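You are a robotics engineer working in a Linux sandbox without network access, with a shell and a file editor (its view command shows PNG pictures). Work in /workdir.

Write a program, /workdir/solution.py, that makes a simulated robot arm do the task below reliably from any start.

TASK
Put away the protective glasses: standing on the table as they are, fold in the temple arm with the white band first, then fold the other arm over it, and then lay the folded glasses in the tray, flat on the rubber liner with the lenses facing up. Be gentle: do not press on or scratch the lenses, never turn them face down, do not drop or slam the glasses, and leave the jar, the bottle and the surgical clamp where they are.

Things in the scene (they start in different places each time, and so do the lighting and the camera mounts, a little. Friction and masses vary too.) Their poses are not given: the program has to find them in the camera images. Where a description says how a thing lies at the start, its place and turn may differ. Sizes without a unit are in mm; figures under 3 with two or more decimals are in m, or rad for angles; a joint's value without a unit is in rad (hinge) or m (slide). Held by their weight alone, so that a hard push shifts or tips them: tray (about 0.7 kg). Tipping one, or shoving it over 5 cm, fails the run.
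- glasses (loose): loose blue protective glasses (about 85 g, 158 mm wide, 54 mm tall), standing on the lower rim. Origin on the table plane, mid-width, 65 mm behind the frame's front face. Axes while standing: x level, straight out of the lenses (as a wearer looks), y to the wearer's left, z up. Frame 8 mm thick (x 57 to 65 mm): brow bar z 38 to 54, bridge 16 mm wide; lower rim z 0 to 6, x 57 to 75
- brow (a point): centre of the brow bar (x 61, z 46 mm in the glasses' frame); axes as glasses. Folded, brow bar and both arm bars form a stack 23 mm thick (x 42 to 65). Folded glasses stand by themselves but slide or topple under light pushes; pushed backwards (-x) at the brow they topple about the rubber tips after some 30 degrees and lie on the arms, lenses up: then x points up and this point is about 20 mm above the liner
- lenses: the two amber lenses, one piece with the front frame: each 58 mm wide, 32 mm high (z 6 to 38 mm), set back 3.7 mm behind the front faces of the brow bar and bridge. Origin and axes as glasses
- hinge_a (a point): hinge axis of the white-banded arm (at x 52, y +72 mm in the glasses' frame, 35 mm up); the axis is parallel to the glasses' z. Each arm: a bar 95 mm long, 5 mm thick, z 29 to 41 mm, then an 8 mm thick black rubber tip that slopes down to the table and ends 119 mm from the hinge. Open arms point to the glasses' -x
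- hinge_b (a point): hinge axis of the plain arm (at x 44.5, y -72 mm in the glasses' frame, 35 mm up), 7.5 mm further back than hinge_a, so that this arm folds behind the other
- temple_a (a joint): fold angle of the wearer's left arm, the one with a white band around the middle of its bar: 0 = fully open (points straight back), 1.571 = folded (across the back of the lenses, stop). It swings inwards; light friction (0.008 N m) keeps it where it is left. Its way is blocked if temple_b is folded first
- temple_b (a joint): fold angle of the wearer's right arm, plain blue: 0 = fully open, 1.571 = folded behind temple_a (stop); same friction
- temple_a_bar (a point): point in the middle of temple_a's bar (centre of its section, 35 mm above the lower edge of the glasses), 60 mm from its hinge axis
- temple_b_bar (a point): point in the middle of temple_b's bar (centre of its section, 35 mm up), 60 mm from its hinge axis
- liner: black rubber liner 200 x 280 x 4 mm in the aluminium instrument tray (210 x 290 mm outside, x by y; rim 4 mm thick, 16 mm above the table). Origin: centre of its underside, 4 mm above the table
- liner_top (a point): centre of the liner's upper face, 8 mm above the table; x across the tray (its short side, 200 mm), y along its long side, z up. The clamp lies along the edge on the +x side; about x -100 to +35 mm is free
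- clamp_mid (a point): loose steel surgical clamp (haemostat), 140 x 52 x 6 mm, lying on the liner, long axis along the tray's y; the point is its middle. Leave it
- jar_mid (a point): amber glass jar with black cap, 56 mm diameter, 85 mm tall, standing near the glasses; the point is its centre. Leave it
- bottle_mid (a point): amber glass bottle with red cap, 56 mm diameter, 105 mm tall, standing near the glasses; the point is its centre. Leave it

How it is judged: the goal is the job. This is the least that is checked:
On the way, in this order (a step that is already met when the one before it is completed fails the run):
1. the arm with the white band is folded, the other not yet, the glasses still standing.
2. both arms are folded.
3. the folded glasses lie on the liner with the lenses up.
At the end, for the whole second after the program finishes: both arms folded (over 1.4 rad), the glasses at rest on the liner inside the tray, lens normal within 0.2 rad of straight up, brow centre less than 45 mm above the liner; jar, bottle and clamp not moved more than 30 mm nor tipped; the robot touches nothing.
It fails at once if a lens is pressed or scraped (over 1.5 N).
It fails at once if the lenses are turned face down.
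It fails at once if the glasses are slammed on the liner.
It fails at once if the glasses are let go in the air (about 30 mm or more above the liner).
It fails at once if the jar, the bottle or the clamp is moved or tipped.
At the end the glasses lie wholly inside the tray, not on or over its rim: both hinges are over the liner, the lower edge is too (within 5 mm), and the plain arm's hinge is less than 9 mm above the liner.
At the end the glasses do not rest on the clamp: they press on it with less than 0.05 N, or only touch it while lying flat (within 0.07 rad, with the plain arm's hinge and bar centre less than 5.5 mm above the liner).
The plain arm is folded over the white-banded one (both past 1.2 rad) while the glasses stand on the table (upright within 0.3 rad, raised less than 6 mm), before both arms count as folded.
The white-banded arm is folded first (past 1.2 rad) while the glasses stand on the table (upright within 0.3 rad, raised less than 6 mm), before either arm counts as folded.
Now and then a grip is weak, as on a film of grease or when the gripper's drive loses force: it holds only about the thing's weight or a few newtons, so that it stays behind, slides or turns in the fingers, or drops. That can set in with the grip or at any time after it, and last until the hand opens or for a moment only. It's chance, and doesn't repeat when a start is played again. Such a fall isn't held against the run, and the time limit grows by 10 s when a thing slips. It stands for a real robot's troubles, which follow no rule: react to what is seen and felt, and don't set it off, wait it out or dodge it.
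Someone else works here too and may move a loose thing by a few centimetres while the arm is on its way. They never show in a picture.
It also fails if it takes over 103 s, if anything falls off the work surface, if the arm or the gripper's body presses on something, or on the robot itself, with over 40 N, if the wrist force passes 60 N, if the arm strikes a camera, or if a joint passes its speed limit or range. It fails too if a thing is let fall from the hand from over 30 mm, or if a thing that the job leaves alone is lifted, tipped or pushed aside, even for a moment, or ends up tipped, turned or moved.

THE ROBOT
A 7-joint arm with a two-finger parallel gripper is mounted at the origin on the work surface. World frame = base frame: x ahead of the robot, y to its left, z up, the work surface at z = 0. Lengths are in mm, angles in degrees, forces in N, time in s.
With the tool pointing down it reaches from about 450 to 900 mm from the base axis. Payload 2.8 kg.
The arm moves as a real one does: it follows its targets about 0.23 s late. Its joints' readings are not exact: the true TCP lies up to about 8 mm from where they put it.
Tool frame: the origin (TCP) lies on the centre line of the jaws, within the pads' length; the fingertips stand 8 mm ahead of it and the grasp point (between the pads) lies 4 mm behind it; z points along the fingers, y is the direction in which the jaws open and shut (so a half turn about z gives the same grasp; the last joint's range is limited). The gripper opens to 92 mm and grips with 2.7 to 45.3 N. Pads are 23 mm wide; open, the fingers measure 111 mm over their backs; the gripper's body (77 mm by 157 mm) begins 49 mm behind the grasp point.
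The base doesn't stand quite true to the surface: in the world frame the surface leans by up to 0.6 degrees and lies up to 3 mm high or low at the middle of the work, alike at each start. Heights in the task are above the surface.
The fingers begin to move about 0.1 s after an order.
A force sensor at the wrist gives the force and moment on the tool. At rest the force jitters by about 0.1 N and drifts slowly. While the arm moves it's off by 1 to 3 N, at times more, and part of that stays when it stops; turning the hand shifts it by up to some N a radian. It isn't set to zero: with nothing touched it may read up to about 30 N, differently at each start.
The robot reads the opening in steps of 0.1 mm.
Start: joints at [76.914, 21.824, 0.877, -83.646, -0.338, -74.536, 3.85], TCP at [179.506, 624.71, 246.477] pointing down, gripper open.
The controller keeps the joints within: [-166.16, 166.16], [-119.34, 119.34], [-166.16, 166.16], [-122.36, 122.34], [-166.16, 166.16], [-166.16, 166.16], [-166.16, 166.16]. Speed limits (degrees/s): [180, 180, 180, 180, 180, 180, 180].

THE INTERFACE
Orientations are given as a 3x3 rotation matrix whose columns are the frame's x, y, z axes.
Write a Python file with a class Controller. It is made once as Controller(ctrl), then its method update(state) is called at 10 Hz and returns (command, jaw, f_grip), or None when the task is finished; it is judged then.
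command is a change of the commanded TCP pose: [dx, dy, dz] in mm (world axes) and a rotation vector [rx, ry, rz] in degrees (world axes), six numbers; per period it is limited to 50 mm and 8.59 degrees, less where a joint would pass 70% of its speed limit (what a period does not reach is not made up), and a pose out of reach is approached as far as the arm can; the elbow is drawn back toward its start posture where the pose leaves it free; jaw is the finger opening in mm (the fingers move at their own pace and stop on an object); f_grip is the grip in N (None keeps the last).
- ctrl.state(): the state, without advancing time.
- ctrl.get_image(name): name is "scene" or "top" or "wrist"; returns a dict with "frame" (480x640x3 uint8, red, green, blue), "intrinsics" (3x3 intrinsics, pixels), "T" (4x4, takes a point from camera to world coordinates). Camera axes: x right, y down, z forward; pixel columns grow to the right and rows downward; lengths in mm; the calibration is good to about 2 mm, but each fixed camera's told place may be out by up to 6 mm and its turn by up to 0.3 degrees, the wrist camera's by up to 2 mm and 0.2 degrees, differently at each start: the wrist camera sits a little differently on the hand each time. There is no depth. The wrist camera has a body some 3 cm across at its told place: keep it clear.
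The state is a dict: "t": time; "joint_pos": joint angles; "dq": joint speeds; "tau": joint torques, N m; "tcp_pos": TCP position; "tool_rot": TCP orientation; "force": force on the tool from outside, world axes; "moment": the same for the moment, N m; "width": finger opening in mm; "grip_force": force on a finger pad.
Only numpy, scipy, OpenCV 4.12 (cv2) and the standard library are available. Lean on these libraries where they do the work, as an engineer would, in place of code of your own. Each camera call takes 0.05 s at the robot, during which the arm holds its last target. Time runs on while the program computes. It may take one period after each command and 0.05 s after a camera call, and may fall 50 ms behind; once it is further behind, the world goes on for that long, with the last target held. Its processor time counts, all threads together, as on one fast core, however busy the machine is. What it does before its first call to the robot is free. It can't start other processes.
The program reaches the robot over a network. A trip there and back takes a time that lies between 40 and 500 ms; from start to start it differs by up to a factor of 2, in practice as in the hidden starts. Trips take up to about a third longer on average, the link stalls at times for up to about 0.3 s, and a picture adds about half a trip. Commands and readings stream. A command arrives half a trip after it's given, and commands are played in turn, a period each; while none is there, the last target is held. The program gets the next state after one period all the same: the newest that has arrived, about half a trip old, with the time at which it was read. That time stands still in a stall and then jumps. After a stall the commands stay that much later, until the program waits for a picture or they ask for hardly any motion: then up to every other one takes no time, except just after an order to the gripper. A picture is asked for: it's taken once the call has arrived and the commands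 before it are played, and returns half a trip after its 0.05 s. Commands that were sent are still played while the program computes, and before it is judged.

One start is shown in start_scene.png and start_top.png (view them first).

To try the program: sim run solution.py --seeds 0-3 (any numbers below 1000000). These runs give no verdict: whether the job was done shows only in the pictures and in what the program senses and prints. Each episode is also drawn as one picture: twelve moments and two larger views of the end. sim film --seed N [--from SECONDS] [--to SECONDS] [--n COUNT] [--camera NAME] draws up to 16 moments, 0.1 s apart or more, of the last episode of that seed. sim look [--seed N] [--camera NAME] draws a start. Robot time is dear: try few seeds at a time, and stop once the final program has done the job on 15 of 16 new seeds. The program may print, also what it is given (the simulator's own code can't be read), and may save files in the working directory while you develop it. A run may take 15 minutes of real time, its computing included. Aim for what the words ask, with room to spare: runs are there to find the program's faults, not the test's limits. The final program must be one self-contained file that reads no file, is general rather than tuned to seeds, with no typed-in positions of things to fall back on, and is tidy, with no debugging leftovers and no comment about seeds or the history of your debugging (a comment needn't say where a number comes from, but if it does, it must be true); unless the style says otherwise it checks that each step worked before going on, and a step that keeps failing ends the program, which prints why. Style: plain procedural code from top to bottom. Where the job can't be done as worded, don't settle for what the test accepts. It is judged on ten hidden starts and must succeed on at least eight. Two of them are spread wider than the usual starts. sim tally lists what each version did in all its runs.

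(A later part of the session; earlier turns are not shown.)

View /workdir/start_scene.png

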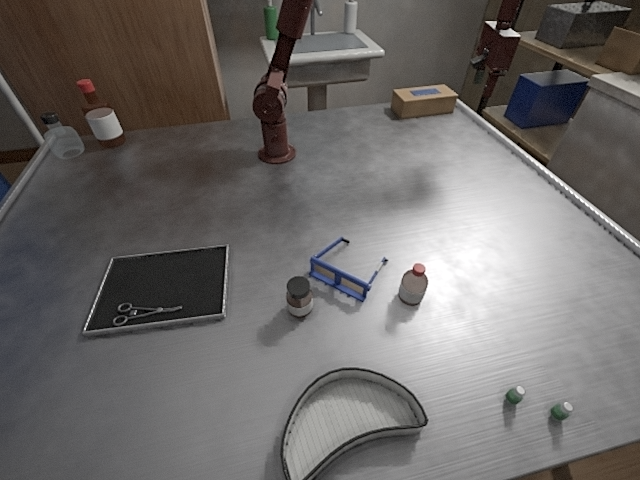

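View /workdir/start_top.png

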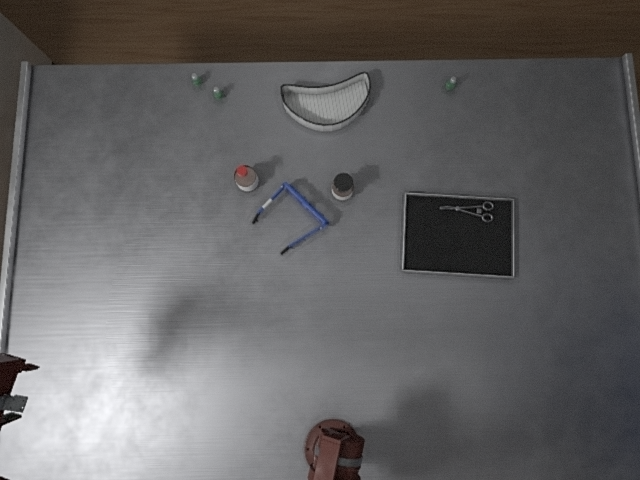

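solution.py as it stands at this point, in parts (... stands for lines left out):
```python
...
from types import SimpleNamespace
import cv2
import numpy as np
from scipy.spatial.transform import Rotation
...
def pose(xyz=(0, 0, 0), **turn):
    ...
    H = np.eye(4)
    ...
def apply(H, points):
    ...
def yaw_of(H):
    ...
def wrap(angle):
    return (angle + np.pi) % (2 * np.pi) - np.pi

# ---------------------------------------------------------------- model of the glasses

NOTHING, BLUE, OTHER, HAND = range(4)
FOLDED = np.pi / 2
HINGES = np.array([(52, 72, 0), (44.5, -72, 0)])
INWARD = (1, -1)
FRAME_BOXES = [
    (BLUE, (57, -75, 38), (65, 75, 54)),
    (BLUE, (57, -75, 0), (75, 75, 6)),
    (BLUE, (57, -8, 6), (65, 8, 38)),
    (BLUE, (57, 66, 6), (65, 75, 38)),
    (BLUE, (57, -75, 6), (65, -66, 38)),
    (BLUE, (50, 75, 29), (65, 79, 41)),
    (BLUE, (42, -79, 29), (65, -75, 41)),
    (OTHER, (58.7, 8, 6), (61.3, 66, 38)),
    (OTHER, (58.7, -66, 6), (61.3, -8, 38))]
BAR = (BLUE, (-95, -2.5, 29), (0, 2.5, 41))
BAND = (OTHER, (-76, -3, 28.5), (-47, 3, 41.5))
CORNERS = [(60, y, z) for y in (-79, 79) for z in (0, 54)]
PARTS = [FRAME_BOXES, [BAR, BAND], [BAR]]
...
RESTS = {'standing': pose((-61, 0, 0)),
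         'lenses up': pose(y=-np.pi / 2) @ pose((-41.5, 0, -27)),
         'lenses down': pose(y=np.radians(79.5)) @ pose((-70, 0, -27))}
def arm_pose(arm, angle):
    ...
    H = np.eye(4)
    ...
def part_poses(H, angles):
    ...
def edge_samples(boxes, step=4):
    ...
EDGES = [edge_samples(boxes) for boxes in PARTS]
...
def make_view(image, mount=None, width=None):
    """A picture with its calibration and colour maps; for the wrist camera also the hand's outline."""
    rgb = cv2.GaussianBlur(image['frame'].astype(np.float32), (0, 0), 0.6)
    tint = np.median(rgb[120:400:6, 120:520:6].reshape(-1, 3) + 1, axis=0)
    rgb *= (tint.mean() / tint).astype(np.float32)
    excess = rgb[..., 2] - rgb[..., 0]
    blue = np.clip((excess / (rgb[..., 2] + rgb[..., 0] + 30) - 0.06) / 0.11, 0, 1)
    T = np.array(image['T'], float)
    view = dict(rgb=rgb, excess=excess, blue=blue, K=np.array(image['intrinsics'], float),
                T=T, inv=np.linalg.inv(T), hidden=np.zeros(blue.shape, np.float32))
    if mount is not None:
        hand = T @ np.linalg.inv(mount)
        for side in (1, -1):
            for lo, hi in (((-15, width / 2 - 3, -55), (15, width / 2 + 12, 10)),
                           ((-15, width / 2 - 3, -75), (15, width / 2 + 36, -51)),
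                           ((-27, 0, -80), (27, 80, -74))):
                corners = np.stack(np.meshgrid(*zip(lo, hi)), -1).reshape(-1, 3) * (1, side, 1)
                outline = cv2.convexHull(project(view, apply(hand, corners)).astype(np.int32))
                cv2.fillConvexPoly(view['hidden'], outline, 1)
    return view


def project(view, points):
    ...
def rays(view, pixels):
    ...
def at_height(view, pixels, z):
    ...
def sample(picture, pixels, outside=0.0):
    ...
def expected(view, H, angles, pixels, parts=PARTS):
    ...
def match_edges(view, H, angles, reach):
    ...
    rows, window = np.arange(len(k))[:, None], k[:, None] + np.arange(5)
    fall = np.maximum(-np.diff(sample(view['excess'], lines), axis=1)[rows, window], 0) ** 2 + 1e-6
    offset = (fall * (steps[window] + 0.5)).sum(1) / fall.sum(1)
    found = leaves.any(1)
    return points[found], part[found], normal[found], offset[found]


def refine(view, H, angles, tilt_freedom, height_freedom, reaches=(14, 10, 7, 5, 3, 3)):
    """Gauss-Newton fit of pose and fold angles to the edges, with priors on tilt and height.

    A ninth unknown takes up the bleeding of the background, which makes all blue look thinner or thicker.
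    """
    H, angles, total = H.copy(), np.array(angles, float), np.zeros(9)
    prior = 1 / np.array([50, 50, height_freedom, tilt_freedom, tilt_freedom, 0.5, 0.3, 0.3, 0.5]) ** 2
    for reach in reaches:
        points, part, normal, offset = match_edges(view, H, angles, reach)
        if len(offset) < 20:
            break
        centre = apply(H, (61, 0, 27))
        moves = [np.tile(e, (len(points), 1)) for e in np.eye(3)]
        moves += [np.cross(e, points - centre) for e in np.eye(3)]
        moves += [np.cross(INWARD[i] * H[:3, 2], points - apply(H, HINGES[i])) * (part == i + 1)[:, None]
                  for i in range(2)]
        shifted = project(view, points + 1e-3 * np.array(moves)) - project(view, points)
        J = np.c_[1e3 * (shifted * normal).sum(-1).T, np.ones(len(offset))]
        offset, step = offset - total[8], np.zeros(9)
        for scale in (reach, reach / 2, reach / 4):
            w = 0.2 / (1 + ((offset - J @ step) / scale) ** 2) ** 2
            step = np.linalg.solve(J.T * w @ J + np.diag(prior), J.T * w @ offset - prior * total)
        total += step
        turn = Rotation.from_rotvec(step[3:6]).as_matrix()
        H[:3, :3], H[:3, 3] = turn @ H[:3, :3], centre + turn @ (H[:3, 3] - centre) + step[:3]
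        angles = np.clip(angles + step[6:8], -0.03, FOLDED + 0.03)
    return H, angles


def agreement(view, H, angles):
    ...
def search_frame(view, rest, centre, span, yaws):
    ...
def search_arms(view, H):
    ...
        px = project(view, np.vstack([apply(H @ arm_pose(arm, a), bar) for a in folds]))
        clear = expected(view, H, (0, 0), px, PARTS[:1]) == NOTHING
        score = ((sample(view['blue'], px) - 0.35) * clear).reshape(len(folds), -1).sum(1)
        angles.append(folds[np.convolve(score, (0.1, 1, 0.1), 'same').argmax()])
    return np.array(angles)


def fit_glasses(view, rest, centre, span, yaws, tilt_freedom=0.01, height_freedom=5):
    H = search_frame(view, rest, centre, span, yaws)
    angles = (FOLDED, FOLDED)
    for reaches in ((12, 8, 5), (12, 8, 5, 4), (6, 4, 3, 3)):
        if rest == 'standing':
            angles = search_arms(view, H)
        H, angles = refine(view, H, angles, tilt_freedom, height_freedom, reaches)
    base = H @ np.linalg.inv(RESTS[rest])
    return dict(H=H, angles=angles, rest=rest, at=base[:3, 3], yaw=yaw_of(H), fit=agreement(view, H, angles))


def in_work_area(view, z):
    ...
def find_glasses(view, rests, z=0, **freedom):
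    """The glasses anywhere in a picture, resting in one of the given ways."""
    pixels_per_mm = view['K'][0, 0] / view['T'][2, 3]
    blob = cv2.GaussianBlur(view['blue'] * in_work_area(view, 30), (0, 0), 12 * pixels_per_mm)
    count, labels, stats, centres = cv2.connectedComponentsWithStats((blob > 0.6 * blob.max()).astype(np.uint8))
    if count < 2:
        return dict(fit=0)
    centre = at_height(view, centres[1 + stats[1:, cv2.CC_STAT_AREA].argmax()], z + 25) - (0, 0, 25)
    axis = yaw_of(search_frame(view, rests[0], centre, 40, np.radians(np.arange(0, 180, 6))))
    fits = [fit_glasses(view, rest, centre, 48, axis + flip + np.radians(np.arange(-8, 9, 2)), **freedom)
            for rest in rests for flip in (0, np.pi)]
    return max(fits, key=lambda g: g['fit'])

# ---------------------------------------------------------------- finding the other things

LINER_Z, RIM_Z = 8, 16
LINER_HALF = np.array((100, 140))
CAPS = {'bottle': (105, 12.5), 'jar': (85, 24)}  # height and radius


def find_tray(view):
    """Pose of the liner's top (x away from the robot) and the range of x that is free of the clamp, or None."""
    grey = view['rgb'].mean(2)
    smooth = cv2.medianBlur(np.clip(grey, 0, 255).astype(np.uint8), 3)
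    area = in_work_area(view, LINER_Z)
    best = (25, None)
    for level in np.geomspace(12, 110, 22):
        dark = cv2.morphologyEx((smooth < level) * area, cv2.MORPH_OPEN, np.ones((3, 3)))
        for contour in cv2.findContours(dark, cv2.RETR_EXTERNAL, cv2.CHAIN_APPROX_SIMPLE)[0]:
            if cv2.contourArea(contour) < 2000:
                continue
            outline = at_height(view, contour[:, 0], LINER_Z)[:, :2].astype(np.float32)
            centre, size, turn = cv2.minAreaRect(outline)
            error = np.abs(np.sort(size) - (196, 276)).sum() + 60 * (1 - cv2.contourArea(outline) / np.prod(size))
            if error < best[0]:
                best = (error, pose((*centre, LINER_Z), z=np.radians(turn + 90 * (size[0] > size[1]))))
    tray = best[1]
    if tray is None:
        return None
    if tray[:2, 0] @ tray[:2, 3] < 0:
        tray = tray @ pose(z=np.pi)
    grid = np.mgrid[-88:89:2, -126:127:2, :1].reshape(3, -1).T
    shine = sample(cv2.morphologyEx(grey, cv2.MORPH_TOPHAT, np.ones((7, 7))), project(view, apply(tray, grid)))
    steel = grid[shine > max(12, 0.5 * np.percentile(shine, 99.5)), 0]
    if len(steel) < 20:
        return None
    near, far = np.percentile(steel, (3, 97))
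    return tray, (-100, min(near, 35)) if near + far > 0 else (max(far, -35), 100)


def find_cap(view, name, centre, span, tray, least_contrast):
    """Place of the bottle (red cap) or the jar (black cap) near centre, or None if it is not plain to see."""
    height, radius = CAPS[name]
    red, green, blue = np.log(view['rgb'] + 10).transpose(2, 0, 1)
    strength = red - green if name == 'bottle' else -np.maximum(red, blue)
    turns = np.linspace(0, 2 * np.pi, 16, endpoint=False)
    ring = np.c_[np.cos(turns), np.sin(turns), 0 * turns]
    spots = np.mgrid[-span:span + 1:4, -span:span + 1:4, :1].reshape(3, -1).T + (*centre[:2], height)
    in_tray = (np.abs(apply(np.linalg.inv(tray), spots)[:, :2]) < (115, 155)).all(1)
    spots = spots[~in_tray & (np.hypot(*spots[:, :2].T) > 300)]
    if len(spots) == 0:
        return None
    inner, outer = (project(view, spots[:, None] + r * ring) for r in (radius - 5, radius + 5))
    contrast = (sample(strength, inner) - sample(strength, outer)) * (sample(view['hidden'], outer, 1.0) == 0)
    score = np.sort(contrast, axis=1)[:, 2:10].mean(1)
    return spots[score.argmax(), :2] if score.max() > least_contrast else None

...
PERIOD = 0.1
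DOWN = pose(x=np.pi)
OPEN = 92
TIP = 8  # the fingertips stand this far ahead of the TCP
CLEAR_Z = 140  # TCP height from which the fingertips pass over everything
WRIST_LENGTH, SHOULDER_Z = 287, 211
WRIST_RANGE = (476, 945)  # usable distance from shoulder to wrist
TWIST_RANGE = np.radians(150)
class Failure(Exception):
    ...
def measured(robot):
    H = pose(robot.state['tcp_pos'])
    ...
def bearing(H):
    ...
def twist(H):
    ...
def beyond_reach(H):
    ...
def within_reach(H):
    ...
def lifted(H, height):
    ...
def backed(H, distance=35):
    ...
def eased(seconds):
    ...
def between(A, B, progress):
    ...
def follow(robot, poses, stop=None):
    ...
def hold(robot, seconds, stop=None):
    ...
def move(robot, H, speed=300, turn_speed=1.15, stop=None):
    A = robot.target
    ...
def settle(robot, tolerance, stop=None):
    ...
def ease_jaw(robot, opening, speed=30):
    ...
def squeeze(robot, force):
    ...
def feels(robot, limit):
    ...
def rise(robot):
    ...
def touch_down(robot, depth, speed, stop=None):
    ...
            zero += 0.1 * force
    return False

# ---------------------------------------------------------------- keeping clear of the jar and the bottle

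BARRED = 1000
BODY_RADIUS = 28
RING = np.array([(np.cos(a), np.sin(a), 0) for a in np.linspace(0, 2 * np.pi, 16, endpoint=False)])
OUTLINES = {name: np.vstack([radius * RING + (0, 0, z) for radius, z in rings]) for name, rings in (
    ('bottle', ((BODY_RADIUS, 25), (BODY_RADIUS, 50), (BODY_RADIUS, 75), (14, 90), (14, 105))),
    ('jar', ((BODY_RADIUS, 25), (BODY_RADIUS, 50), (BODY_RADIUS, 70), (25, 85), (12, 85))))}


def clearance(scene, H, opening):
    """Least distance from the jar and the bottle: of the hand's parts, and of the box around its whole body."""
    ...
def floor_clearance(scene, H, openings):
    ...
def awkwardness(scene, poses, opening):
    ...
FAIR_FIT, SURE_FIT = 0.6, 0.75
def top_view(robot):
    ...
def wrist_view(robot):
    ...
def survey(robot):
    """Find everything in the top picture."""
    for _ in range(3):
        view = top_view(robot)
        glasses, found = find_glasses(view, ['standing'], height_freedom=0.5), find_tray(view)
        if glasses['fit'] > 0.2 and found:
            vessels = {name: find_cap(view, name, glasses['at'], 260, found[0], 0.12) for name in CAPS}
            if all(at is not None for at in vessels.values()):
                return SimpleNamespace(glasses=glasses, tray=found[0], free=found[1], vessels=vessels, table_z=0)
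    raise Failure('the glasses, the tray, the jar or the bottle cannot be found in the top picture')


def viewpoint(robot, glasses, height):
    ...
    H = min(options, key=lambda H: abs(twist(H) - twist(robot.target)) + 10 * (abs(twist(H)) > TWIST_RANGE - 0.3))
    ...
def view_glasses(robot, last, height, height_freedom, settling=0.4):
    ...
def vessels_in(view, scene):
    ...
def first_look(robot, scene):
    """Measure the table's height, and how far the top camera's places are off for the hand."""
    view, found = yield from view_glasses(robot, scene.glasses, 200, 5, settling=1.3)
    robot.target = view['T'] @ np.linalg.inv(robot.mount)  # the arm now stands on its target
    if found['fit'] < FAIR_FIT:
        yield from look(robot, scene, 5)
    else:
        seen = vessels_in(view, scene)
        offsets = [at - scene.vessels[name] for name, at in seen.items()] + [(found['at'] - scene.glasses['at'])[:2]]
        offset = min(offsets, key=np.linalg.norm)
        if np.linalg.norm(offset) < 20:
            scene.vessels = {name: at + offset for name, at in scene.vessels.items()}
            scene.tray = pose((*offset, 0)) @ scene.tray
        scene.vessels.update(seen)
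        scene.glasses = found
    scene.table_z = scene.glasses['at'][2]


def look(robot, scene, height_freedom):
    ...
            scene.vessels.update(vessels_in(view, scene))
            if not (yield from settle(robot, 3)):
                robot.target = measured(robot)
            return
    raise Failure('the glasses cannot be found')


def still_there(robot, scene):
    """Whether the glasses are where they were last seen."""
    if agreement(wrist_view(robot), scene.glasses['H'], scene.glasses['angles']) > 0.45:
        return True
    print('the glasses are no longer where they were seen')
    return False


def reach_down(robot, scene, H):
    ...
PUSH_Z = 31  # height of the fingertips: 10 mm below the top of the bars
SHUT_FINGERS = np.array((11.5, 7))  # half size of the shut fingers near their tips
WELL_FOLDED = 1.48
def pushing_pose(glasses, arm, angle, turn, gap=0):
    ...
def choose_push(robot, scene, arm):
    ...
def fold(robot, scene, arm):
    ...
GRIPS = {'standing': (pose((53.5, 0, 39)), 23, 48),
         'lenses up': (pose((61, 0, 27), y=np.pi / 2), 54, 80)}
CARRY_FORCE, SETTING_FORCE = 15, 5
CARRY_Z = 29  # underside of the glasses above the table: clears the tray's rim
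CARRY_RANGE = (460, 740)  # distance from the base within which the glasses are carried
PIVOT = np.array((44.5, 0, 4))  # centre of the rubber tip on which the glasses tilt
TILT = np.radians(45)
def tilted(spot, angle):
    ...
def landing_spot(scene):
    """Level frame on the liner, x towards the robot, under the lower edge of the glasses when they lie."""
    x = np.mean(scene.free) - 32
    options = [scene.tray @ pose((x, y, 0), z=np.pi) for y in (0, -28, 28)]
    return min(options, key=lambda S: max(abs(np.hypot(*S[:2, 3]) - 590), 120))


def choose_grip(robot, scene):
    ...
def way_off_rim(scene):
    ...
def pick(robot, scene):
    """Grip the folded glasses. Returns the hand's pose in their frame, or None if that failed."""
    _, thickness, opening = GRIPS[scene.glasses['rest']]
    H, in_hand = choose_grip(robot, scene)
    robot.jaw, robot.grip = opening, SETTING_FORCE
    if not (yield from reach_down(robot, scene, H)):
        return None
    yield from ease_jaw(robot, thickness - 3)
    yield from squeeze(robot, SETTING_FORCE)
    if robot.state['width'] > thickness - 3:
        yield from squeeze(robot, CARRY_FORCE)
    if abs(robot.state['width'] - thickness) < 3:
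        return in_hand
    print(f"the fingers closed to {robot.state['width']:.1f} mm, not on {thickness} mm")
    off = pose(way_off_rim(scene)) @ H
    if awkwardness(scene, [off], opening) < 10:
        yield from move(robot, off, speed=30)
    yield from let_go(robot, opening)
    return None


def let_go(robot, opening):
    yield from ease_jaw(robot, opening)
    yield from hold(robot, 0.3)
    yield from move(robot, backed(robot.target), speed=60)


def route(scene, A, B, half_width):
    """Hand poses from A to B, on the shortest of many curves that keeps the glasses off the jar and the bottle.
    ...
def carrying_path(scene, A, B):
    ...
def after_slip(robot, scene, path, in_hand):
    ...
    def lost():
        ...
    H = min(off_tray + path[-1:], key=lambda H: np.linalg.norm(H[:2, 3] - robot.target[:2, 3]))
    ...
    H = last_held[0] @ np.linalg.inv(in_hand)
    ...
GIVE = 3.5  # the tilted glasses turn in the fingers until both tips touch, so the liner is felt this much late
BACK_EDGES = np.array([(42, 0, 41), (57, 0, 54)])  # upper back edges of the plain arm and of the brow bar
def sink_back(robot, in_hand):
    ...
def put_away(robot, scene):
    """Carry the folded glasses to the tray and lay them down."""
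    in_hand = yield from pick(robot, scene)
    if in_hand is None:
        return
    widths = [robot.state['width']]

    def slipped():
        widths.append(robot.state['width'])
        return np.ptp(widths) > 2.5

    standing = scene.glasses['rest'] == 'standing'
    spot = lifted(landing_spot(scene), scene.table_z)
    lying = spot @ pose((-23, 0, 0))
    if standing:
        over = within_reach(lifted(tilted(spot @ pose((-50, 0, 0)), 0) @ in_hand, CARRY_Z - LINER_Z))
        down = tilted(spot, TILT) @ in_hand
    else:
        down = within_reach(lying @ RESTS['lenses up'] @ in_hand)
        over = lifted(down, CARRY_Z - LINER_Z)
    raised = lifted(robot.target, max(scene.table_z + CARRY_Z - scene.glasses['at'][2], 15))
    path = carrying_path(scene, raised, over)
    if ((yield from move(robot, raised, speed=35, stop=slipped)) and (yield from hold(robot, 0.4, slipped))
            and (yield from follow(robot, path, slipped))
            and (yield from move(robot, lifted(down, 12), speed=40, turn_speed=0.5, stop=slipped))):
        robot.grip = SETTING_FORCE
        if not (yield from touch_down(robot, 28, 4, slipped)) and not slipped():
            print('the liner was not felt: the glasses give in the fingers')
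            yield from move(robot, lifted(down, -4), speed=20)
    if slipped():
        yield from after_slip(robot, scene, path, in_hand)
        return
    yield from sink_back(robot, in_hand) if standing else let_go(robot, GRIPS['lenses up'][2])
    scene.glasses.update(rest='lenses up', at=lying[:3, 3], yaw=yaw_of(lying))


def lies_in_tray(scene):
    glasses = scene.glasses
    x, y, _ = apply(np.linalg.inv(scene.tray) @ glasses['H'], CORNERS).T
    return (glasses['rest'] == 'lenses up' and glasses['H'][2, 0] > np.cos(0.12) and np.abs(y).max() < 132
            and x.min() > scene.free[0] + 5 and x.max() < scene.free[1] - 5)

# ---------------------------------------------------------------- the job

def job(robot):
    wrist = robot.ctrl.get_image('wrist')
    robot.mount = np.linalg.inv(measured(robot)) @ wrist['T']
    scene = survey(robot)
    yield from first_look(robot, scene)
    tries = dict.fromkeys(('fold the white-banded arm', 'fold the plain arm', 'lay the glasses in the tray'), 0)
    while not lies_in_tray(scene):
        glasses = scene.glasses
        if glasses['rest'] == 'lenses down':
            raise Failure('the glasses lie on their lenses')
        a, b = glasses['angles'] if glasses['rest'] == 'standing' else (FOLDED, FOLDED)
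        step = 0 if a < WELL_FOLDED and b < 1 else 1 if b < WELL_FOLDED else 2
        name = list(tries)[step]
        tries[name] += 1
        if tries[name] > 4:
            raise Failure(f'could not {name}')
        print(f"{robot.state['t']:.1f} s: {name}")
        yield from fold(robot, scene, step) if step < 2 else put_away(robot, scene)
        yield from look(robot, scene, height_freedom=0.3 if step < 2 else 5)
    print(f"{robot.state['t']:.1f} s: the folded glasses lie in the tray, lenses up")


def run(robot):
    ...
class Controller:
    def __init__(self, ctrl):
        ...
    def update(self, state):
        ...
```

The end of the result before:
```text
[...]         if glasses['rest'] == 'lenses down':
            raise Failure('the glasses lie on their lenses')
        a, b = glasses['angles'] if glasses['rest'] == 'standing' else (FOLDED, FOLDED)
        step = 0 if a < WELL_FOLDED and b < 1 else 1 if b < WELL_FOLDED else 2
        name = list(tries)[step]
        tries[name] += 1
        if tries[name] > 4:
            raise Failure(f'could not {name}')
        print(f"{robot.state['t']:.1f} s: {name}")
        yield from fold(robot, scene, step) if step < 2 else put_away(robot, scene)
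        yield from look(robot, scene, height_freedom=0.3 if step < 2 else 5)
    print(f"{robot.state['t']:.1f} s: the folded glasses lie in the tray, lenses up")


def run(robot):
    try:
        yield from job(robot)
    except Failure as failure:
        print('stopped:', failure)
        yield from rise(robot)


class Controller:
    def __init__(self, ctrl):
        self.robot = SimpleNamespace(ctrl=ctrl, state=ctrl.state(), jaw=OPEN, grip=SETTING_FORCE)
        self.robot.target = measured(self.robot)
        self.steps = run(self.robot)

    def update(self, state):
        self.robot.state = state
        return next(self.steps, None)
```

```bash
cd /workdir; python3 - <<'E'
import glob,pickle,cv2,numpy as np
o=[]
for f in sorted(glob.glob('log/run_*.pkl')):
    L=pickle.load(open(f,'rb')); o.append(cv2.resize(L['im'][-1][1]['frame'][...,::-1],None,fx=.55,fy=.55,interpolation=cv2.INTER_AREA))
print(len(o)); cv2.imwrite('m.png',np.vstack([np.hstack(o[i:i+5]) for i in range(0,20,5)]))
E
```

View /workdir/m.png

```text
20
```

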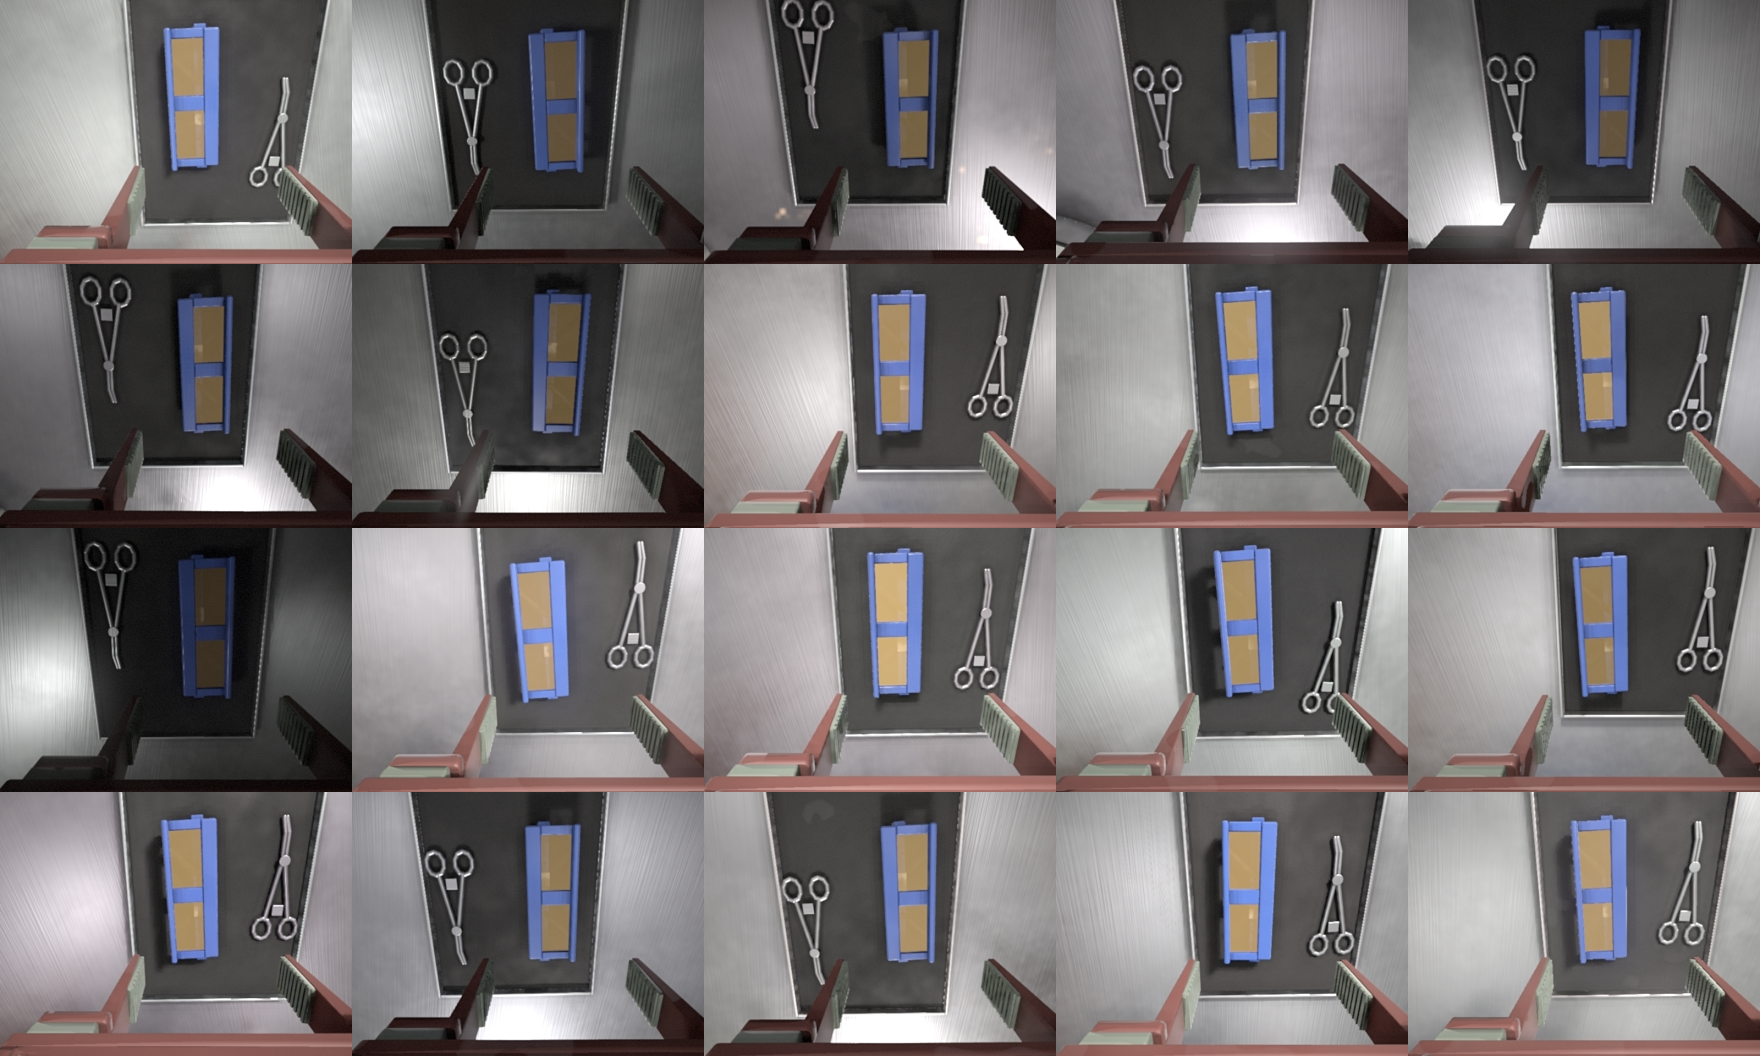

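```bash
cd /workdir; python3 - <<'E'
import re
s=open('solution.py').read()
def rep(a,b):
    global s
    assert s.count(a)==1,a
    s=s.replace(a,b)
rep("rgb[120:400:6, 120:520:6]","rgb[:400:8, ::8]")
rep(", reaches=(14, 10, 7, 5, 3, 3)):",", reaches):")
rep("count, labels, stats","count, _, stats")
rep("""    turns = np.linspace(0, 2 * np.pi, 16, endpoint=False)
    ring = np.c_[np.cos(turns), np.sin(turns), 0 * turns]
""","")
rep("+ r * ring)","+ r * RING)")
ring="RING = np.array([(np.cos(a), np.sin(a), 0) for a in np.linspace(0, 2 * np.pi, 16, endpoint=False)])\n"
rep(ring,""); rep("# height and radius\n","# height and radius\n"+ring)
rep("np.mean(scene.free) - 32","np.mean(scene.free) - 28")
rep("def fit_glasses(view, rest, centre, span, yaws, tilt_freedom=0.01, height_freedom=5):\n",'def fit_glasses(view, rest, centre, span, yaws, tilt_freedom=0.01, height_freedom=5):\n    """The glasses near centre: pose H, fold angles, place and yaw on the surface, and how well that fits."""\n')
rep("FRAME_BOXES = [","FRAME_BOXES = [  # brow bar, lower rim, bridge, side posts, hinge blocks, lenses")
rep("HINGES = np.array([(52, 72, 0), (44.5, -72, 0)])","HINGES = np.array([(52, 72, 0), (44.5, -72, 0)])  # arm 0 has the white band, arm 1 is plain")
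rep("""                return SimpleNamespace(glasses=glasses, tray=found[0], free=found[1], vessels=vessels, table_z=0)
""","""                return SimpleNamespace(glasses=glasses, tray=found[0], free=found[1], vessels=vessels,
                                       table_z=0, top_offset=np.eye(4))
""")
rep("""            scene.tray = pose((*offset, 0)) @ scene.tray
""","""            scene.top_offset = pose((*offset, 0))
            scene.tray = scene.top_offset @ scene.tray
""")
rep("def still_there(",'''def look_at_tray(robot, scene):
    """Update the tray and the clamp from the top camera, unless the arm is in the way."""
    if np.linalg.norm(robot.target[:2, 3] - scene.tray[:2, 3]) > 270:
        found = find_tray(top_view(robot))
        if found:
            scene.tray, scene.free = scene.top_offset @ found[0], found[1]
    if scene.free[1] - scene.free[0] < 90:
        raise Failure('the clamp leaves no room in the tray')


def still_there(''')
rep("""    in_hand = yield from pick(robot, scene)
""","""    look_at_tray(robot, scene)
    in_hand = yield from pick(robot, scene)
""")
rep("""    if abs(robot.state['width'] - thickness) < 3:
        return in_hand
    print(f"the fingers closed to {robot.state['width']:.1f} mm, not on {thickness} mm")
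""","""    width, force = robot.state['width'], robot.state['grip_force']
    if abs(width - thickness) < 3 and force > CARRY_FORCE / 3:
        return in_hand
    print(f'poor grip: {width:.1f} mm between the pads ({thickness} expected), {force:.1f} N')
""")
rep("def lies_in_tray(scene):\n",'def lies_in_tray(scene):\n    """Whether the glasses lie level on their folded arms, clear of the rim and the clamp."""\n')
rep("def let_go(robot, opening):\n",'def let_go(robot, opening):\n    """Open slowly and draw the fingers back."""\n')
rep("""    yield from sink_back(robot, in_hand) if standing else let_go(robot, GRIPS['lenses up'][2])
""","""    if standing:
        yield from sink_back(robot, in_hand)
    else:
        yield from let_go(robot, GRIPS['lenses up'][2])
""")
rep("""        yield from fold(robot, scene, step) if step < 2 else put_away(robot, scene)
        yield from look(robot, scene, height_freedom=0.3 if step < 2 else 5)
""","""        if step < 2:
            yield from fold(robot, scene, step)
            yield from look(robot, scene, height_freedom=0.3)
        else:
            yield from put_away(robot, scene)
            yield from look(robot, scene, height_freedom=5)
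""")
rep("def job(robot):\n",'def job(robot):\n    """Do whichever step the last picture calls for, until the glasses lie in the tray."""\n')
s=re.sub(r"\n+(# -{20,} [^\n]*)\n+",r"\n\n\n\1\n\n",s)
open('solution.py','w').write(s)
E
mkdir -p looks; for s in $(seq 200 259); do p=$(sim look --seed $s --camera top | sed 's/picture: //'); mv $p looks/$s.png; done
cat > dev/t6.py <<'E'
import sys,pickle,glob; sys.path.insert(0,'.')
from solution import *
D=[pickle.load(open(f,'rb'))['top'] for f in glob.glob('log/snap_*')]
print(np.ptp([d['intrinsics'][0,0] for d in D]),np.ptp([d['T'][:3,3] for d in D],axis=0))
K=np.mean([d['intrinsics'] for d in D],0);T=np.mean([d['T'] for d in D],0)
for f in sorted(glob.glob('looks/*')):
    v=make_view(dict(frame=cv2.imread(f)[...,::-1],intrinsics=K,T=T)); g=find_glasses(v,['standing'],height_freedom=.5); t=find_tray(v)
    c=[find_cap(v,n,g['at'],260,t[0],.12) for n in CAPS] if t else []
    print(f[6:9],g['at'][:2].round(),round(g['fit'],2),g['angles'].round(1),t and (t[0][:2,3].round().tolist(),round(np.degrees(yaw_of(t[0]))),float(t[1][1])),[None if a is None else apply(np.linalg.inv(g['H']),(*a,0))[:2].round().tolist() for a in c])
E
python3 dev/t6.py
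```

```text
0.0 [46.07786833 40.357709   36.19120976]
200 [584. 262.] 0.47 [1.5 0.3] ([633.0, -167.0], -5, 35.0) [[162.0, -2.0], [11.0, 152.0]]
201 [463. 361.] 0.73 [0. 0.] ([496.0, -237.0], 3, 35.0) [[167.0, -21.0], [-51.0, 162.0]]
202 [499. 262.] 0.8 [0.4 0.2] ([498.0, -147.0], 10, 35.0) [[-24.0, 160.0], [169.0, 41.0]]
203 [655. 191.] 0.71 [0.1 0.3] ([482.0, -125.0], 0, 35.0) [[159.0, 20.0], [18.0, 158.0]]
204 [557. 269.] 0.81 [0.4 0.2] ([540.0, -316.0], -7, 35.0) [[165.0, 4.0], [-32.0, 154.0]]
205 [565. 303.] 0.7 [0.2 0.2] ([422.0, -325.0], -10, 35.0) [[165.0, 17.0], [20.0, 162.0]]
206 [567. 117.] 0.56 [0.4 0.1] ([494.0, -322.0], 10, 35.0) [[170.0, -9.0], [-42.0, 158.0]]
207 [430. 346.] 0.75 [1.6 0.1] ([626.0, -210.0], -6, 35.0) [[-9.0, 158.0], [175.0, -35.0]]
208 [611. 226.] 0.68 [0.5 0.2] ([675.0, -194.0], 14, 35.0) [[-29.0, 167.0], [160.0, -39.0]]
209 [601. -81.] 0.71 [0.3 0.1] ([497.0, 298.0], 8, 35.0) [[-25.0, 162.0], [161.0, -47.0]]
210 [ 478. -205.] 0.81 [0.3 0.1] ([547.0, 319.0], 0, 35.0) [[17.0, 162.0], [168.0, 49.0]]
211 [569. 344.] 0.68 [0.2 0.2] ([474.0, -307.0], 1, 35.0) [[2.0, 149.0], [175.0, 45.0]]
212 [ 621. -347.] 0.73 [0.2 0.1] ([612.0, 148.0], 5, 35.0) [[171.0, -10.0], [-8.0, 158.0]]
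213 [ 592. -213.] 0.55 [0.6 0.2] ([464.0, 188.0], -13, 35.0) [[160.0, 39.0], [-19.0, 158.0]]
214 [440. 346.] 0.7 [0.5 0.2] ([652.0, -151.0], -15, 35.0) [[170.0, 24.0], [2.0, 163.0]]
215 [636. 207.] 0.69 [-0.   0.2] ([479.0, -190.0], 2, 35.0) [[159.0, 34.0], [-1.0, 170.0]]
216 [608. 169.] 0.66 [0.1 0.1] ([598.0, -277.0], 0, 35.0) [[166.0, 4.0], [-0.0, 167.0]]
217 [623. 238.] 0.66 [0.1 0.2] ([536.0, -230.0], 6, 35.0) [[171.0, -45.0], [9.0, 156.0]]
218 [594. 261.] 0.59 [0.5 0. ] ([458.0, -201.0], -12, 35.0) [[19.0, 159.0], [173.0, -31.0]]
219 [641. -75.] 0.72 [1.6 0.3] ([547.0, 274.0], -11, 35.0) [[14.0, 158.0], [161.0, -48.0]]
220 [ 524. -188.] 0.83 [0.1 0.2] ([615.0, 226.0], 15, 35.0) [[-27.0, 167.0], [168.0, 12.0]]
221 [522. 229.] 0.62 [0.5 0.1] ([580.0, -129.0], -9, 35.0) [[166.0, -16.0], [-33.0, 165.0]]
222 [ 584. -275.] 0.72 [0.3 0.3] ([555.0, 398.0], 0, 35.0) [[-44.0, 154.0], [163.0, 18.0]]
223 [ 565. -358.] 0.69 [0.  0.1] ([500.0, 346.0], 3, 35.0) [[-6.0, 158.0], [164.0, -7.0]]
224 [ 546. -279.] 0.79 [0.5 0.2] ([570.0, 249.0], 14, 35.0) [[177.0, -7.0], [-12.0, 153.0]]
225 [643. 244.] 0.46 [1.4 0.3] ([481.0, -238.0], 6, 35.0) [[171.0, 40.0], [-15.0, 160.0]]
226 [513. 333.] 0.56 [0.6 0.1] ([583.0, -159.0], -14, 35.0) [[178.0, -30.0], [-34.0, 161.0]]
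227 [ 535. -350.] 0.81 [0.2 0.2] None []
228 [619. 288.] 0.51 [0.1 0.2] ([448.0, -274.0], 12, 35.0) [[170.0, 17.0], [-49.0, 154.0]]
229 [525. 348.] 0.33 [0.3 0. ] ([582.0, -276.0], -4, 35.0) [[27.0, 160.0], [157.0, -16.0]]
230 [ 626. -323.] 0.68 [0.1 0.3] ([383.0, 234.0], 13, 35.0) [[161.0, -21.0], [-19.0, 161.0]]
231 [ 559. -292.] 0.56 [0.4 0.1] ([592.0, 321.0], -11, 35.0) [[171.0, -8.0], [-31.0, 166.0]]
232 [ 582. -275.] 0.78 [0.3 0.2] ([486.0, 337.0], -3, 35.0) [[173.0, 15.0], [-0.0, 155.0]]
233 [ 605. -315.] 0.57 [0.  0.1] ([452.0, 270.0], -3, 35.0) [[-15.0, 166.0], [177.0, -16.0]]
234 [529. 281.] 0.68 [0.1 0.1] ([573.0, -106.0], -10, 35.0) [[-6.0, 163.0], [182.0, 5.0]]
235 [ 516. -302.] 0.78 [0.2 0. ] ([536.0, 197.0], -4, 35.0) [[176.0, 5.0], [-34.0, 160.0]]
236 [ 474. -160.] 0.76 [0.3 0.2] ([506.0, 175.0], 1, 35.0) [[-31.0, 158.0], [173.0, 8.0]]
237 [549. 277.] 0.76 [0.2 0.3] ([563.0, -277.0], -6, 35.0) [[-23.0, 160.0], [169.0, 3.0]]
238 [490. 266.] 0.74 [0.5 0.2] ([505.0, -210.0], -4, 35.0) [[6.0, 157.0], [173.0, 31.0]]
239 [478. 411.] 0.68 [0.2 0.2] ([437.0, -152.0], -12, 35.0) [[179.0, 21.0], [-13.0, 162.0]]
240 [654. -67.] 0.79 [0.6 0.2] ([512.0, 213.0], 5, 35.0) [[10.0, 160.0], [174.0, -33.0]]
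241 [ 537. -352.] 0.72 [0.  0.2] ([502.0, 169.0], 0, 35.0) [[12.0, 165.0], [170.0, -11.0]]
242 [ 442. -359.] 0.76 [0.5 0.2] ([564.0, 198.0], 3, 35.0) [[4.0, 163.0], [162.0, -23.0]]
243 [ 493. -259.] 0.82 [0.2 0.1] ([441.0, 361.0], 7, 35.0) [[24.0, 160.0], [168.0, 22.0]]
244 [ 515. -242.] 0.65 [0.5 0.4] ([478.0, 173.0], -10, 35.0) [[12.0, 156.0], [171.0, -17.0]]
245 [ 386. -261.] 0.66 [0.3 0.4] ([542.0, 193.0], -7, 35.0) [[-37.0, 156.0], [160.0, 11.0]]
246 [431. 348.] 0.71 [0.1 0.3] ([455.0, -218.0], 14, 35.0) [[160.0, -50.0], [-33.0, 139.0]]
247 [555. 210.] 0.68 [0.5 0.3] ([411.0, -280.0], 8, 35.0) [[169.0, -29.0], [11.0, 160.0]]
248 [528. 220.] 0.69 [0.2 0.2] ([443.0, -293.0], 3, 35.0) [[-48.0, 161.0], [177.0, -22.0]]
249 [ 584. -137.] 0.79 [0.5 0.2] ([563.0, 316.0], -3, 35.0) [[-10.0, 153.0], [164.0, -13.0]]
250 [628. 123.] 0.61 [0.  0.1] ([491.0, -266.0], 1, 35.0) [[170.0, 19.0], [-2.0, 157.0]]
251 [534. 239.] 0.67 [0.5 0.3] ([455.0, -382.0], -11, 35.0) [[161.0, 2.0], [-47.0, 154.0]]
252 [517. 322.] 0.74 [0.1 0.1] ([450.0, -269.0], -6, 35.0) [[179.0, -16.0], [24.0, 163.0]]
253 [550. 307.] 0.8 [0.5 0.2] ([567.0, -220.0], -4, 35.0) [[12.0, 163.0], [175.0, 34.0]]
254 [596. -63.] 0.74 [0.2 0. ] ([447.0, 310.0], 6, 35.0) [[-43.0, 155.0], [176.0, 45.0]]
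255 [ 614. -216.] 0.75 [0.2 0.1] ([655.0, 108.0], 12, 35.0) [[168.0, -34.0], [-19.0, 157.0]]
256 [493. 313.] 0.64 [0.1 0.2] ([533.0, -223.0], 15, 35.0) [[173.0, -30.0], [4.0, 125.0]]
257 [ 490. -210.] 0.73 [0.3 0. ] ([611.0, 193.0], 3, 35.0) [[-5.0, 166.0], [166.0, -46.0]]
258 [ 587. -266.] 0.67 [0.5 0.3] ([448.0, 162.0], 0, 35.0) [[-49.0, 149.0], [168.0, -49.0]]
259 [528. 327.] 0.55 [0.  0.1] ([522.0, -377.0], 5, 35.0) [[170.0, -13.0], [16.0, 161.0]]
```

```bash
cd /workdir; python3 - <<'E'
import cv2,numpy as np
o=[cv2.resize(cv2.imread(f'looks/{s}.png')[80:340,100:540],None,fx=2,fy=2,interpolation=cv2.INTER_CUBIC) for s in (227,256,246,229)]
cv2.imwrite('m.png',np.vstack([np.hstack(o[:2]),np.hstack(o[2:])]))
E
```

View /workdir/m.png

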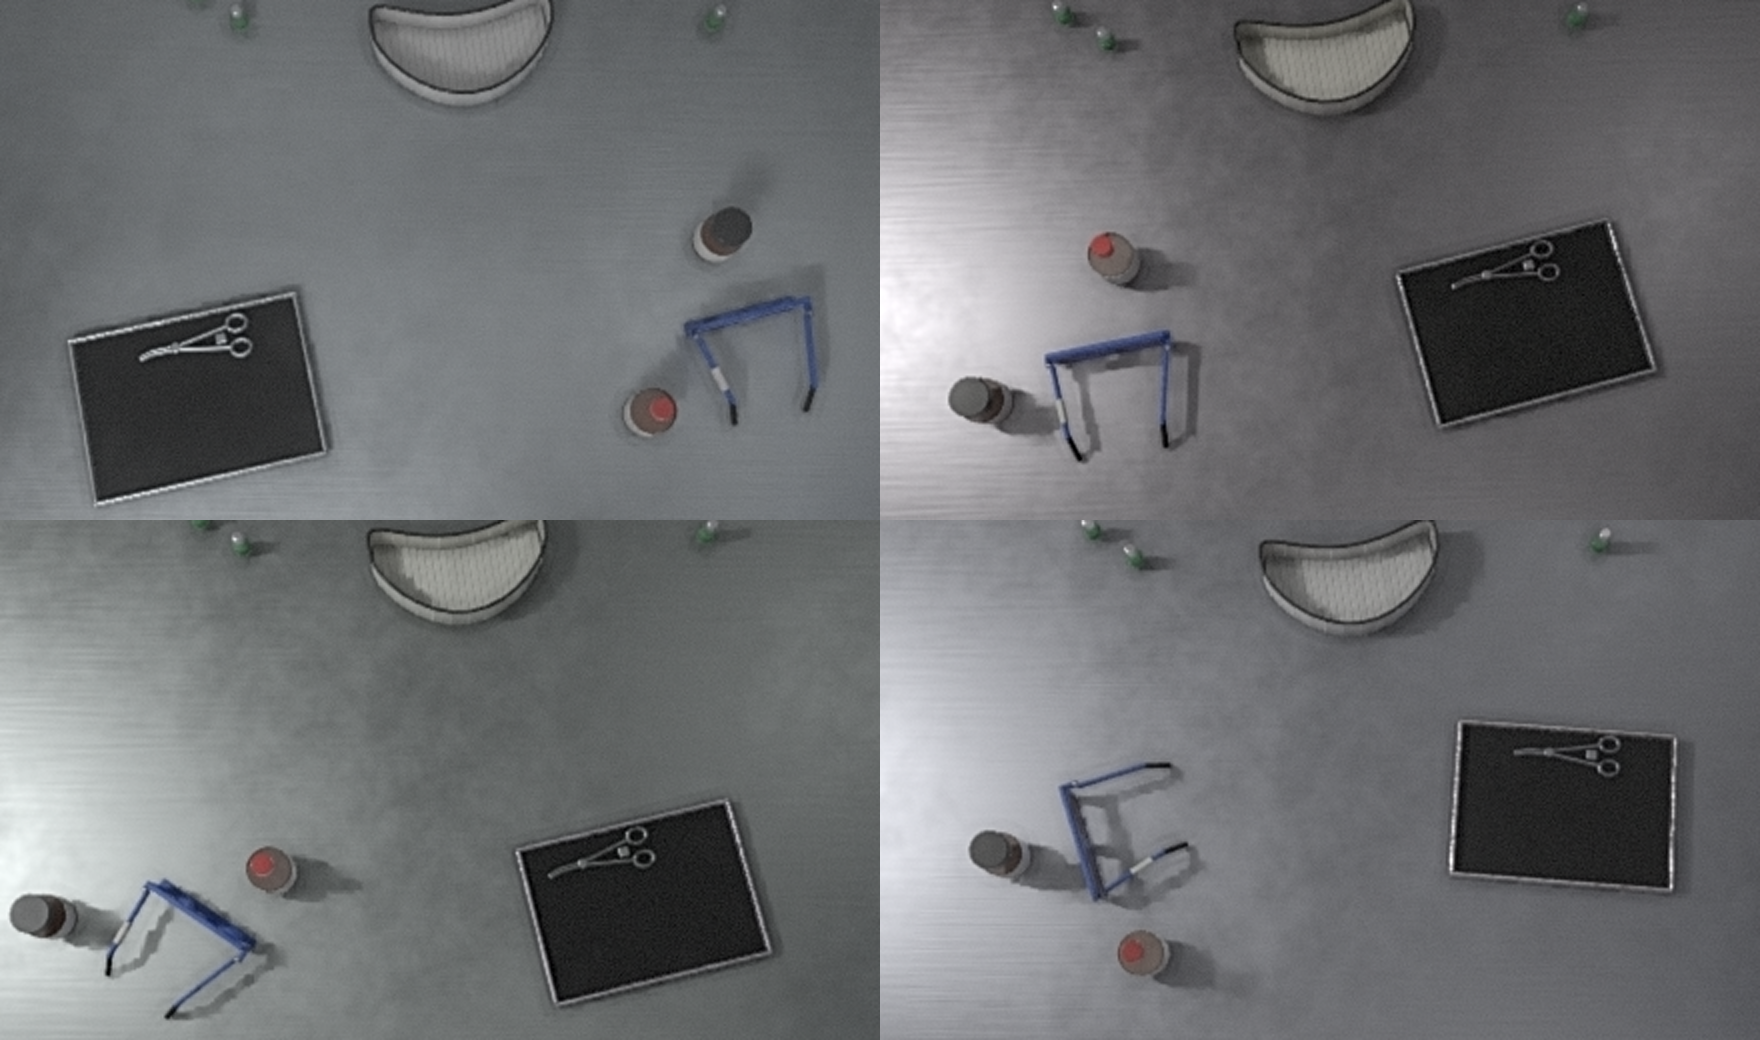

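```bash
cd /workdir; python3 - <<'E'
s=open('solution.py').read()
def rep(a,b):
    global s
    assert s.count(a)==1,a
    s=s.replace(a,b)
rep("""    score = np.sort(contrast, axis=1)[:, 2:10].mean(1)
""","""    if name == 'jar':  # under glare its cap is no darker than its body, so that side does not count
        on_body = np.linalg.norm((at_height(view, outer, 50) - spots[:, None])[..., :2], axis=-1) < 24
        contrast = np.where(on_body, np.maximum(contrast, np.median(contrast, axis=1)[:, None]), contrast)
    score = np.sort(contrast, axis=1)[:, 1:9].mean(1)
""")
open('solution.py','w').write(s)
E
cat > dev/t7.py <<'E'
import sys,pickle,glob; sys.path.insert(0,'.')
src=open('solution.py').read().replace("    return spots[score.argmax(), :2] if","    far=np.linalg.norm(spots-spots[score.argmax()],axis=1)>24; global SC; SC=(round(float(score.max()),2),round(float(score[far].max()),2))\n    return spots[score.argmax(), :2] if").replace("best = (25, None)","best = (99, None)").replace("    tray = best[1]\n","    tray = best[1]; global ER; ER=best[0]\n")
exec(src)
D=[pickle.load(open(f,'rb'))['top'] for f in glob.glob('log/snap_*')]
K=np.mean([d['intrinsics'] for d in D],0);T=np.mean([d['T'] for d in D],0)
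E=[]
for k,im in [(f[6:9],dict(frame=cv2.imread(f)[...,::-1],intrinsics=K,T=T)) for f in sorted(glob.glob('looks/*'))]+list(enumerate(D)):
    v=make_view(im); g=find_glasses(v,['standing'],height_freedom=.5); t=find_tray(v); E.append(round(ER))
    if not t: print(k,'no tray',ER); continue
    for n in CAPS:
        a=apply(np.linalg.inv(g['H']),(*find_cap(v,n,g['at'],260,t[0],.0),0))[:2].round()
        if SC[0]<.25 or SC[1]>.6*SC[0] or not (155<a[0]<183 or 148<a[1]<171): print(k,n,a,SC)
print(E)
E
python3 dev/t7.py
```

```text
219 jar [164. -47.] (0.24, 0.11)
225 bottle [171.  40.] (0.24, 0.04)
234 bottle [ -6. 163.] (0.23, 0.05)
234 jar [182.   5.] (0.7, 0.64)
246 jar [-41. 158.] (0.59, 0.48)
256 jar [ 24. 162.] (0.59, 0.45)
13 bottle [ 23. 156.] (0.23, 0.01)
13 jar [164.   8.] (0.37, 0.26)
[5, 9, 12, 9, 4, 16, 4, 7, 12, 18, 7, 9, 20, 9, 17, 9, 8, 10, 8, 19, 20, 16, 24, 14, 20, 5, 6, 28, 7, 5, 11, 4, 14, 15, 17, 8, 14, 15, 8, 14, 8, 14, 12, 8, 8, 12, 5, 6, 6, 11, 4, 7, 5, 7, 19, 9, 12, 15, 6, 20, 7, 3, 10, 12, 10, 11, 8, 10, 16, 13, 8, 7, 3, 9, 13, 12, 7, 10, 8, 7]
```

```bash
cd /workdir; python3 - <<'E'
s=open('solution.py').read()
def rep(a,b):
    global s
    assert s.count(a)==1,a
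    s=s.replace(a,b)
rep("def find_tray(view):","def find_tray(view, size_tolerance):")
rep("best = (25, None)","best = (size_tolerance, None)")
rep("find_tray(view)\n","find_tray(view, 45)\n")
rep("find_tray(top_view(robot))","find_tray(top_view(robot), 20)")
open('solution.py','w').write(s)
E
awk 'length>120{print "long", FNR}' solution.py; sim run solution.py --seeds 1000-1007 | grep -v '^  printed'
```

```text
seed 1000: ran (59.81 s, 0.16 s of it while the program computed)
  peaks (forces smoothed over 0.04 s; joint_speed as a share of its limit): {'wrist_N': 3.65, 'joint_speed': 0.18}
    5.3 s: fold the white-banded arm
    17.2 s: fold the plain arm
    28.9 s: lay the glasses in the tray
    58.4 s: the folded glasses lie in the tray, lenses up
seed 1001: ran (54.99 s, 0.18 s of it while the program computed)
  peaks (forces smoothed over 0.04 s; joint_speed as a share of its limit): {'wrist_N': 2.86, 'joint_speed': 0.24}
    4.3 s: fold the white-banded arm
    15.3 s: fold the plain arm
    26.7 s: lay the glasses in the tray
    53.6 s: the folded glasses lie in the tray, lenses up
seed 1002: ran (57.71 s, 0.16 s of it while the program computed)
  peaks (forces smoothed over 0.04 s; joint_speed as a share of its limit): {'wrist_N': 3.21, 'joint_speed': 0.48}
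    5.1 s: fold the white-banded arm
    16.4 s: fold the plain arm
    28.9 s: lay the glasses in the tray
    55.9 s: the folded glasses lie in the tray, lenses up
seed 1003: ran (37.01 s, 0.27 s of it while the program computed)
  peaks (forces smoothed over 0.04 s; joint_speed as a share of its limit): {'wrist_N': 1.09, 'joint_speed': 0.26}
    4.4 s: fold the white-banded arm
    15.7 s: fold the plain arm
    the glasses are no longer where they were seen
    20.9 s: fold the plain arm
    the glasses are no longer where they were seen
    25.6 s: fold the plain arm
    the glasses are no longer where they were seen
    30.4 s: fold the plain arm
    the glasses are no longer where they were seen
    stopped: could not fold the plain arm
seed 1004: ran (56.17 s, 0.23 s of it while the program computed)
  peaks (forces smoothed over 0.04 s; joint_speed as a share of its limit): {'wrist_N': 2.88, 'joint_speed': 0.21}
    3.8 s: fold the white-banded arm
    15.3 s: fold the plain arm
    26.9 s: lay the glasses in the tray
    54.6 s: the folded glasses lie in the tray, lenses up
seed 1005: ran (56.81 s, 0.15 s of it while the program computed)
  peaks (forces smoothed over 0.04 s; joint_speed as a share of its limit): {'wrist_N': 3.27, 'joint_speed': 0.31}
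    3.6 s: fold the white-banded arm
    15.7 s: fold the plain arm
    26.9 s: lay the glasses in the tray
    55.2 s: the folded glasses lie in the tray, lenses up
seed 1006: ran (53.69 s, 0.18 s of it while the program computed)
  peaks (forces smoothed over 0.04 s; joint_speed as a share of its limit): {'wrist_N': 3.44, 'joint_speed': 0.21}
    5.1 s: fold the white-banded arm
    16.3 s: fold the plain arm
    27.8 s: lay the glasses in the tray
    52.0 s: the folded glasses lie in the tray, lenses up
seed 1007: ran (59.49 s, 0.23 s of it while the program computed)
  peaks (forces smoothed over 0.04 s; joint_speed as a share of its limit): {'wrist_N': 3.55, 'joint_speed': 0.47}
    5.6 s: fold the white-banded arm
    17.9 s: fold the plain arm
    29.7 s: lay the glasses in the tray
    57.6 s: the folded glasses lie in the tray, lenses up
seed 1000 drawn, picture: /workdir/pics/film_54_1000.png
seed 1001 drawn, picture: /workdir/pics/film_54_1001.png
seed 1002 drawn, picture: /workdir/pics/film_54_1002.png
seed 1003 drawn, picture: /workdir/pics/film_54_1003.png
seed 1004 drawn, picture: /workdir/pics/film_54_1004.png
seed 1005 drawn, picture: /workdir/pics/film_54_1005.png
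seed 1006 drawn, picture: /workdir/pics/film_54_1006.png
seed 1007 drawn, picture: /workdir/pics/film_54_1007.png
8 run
```

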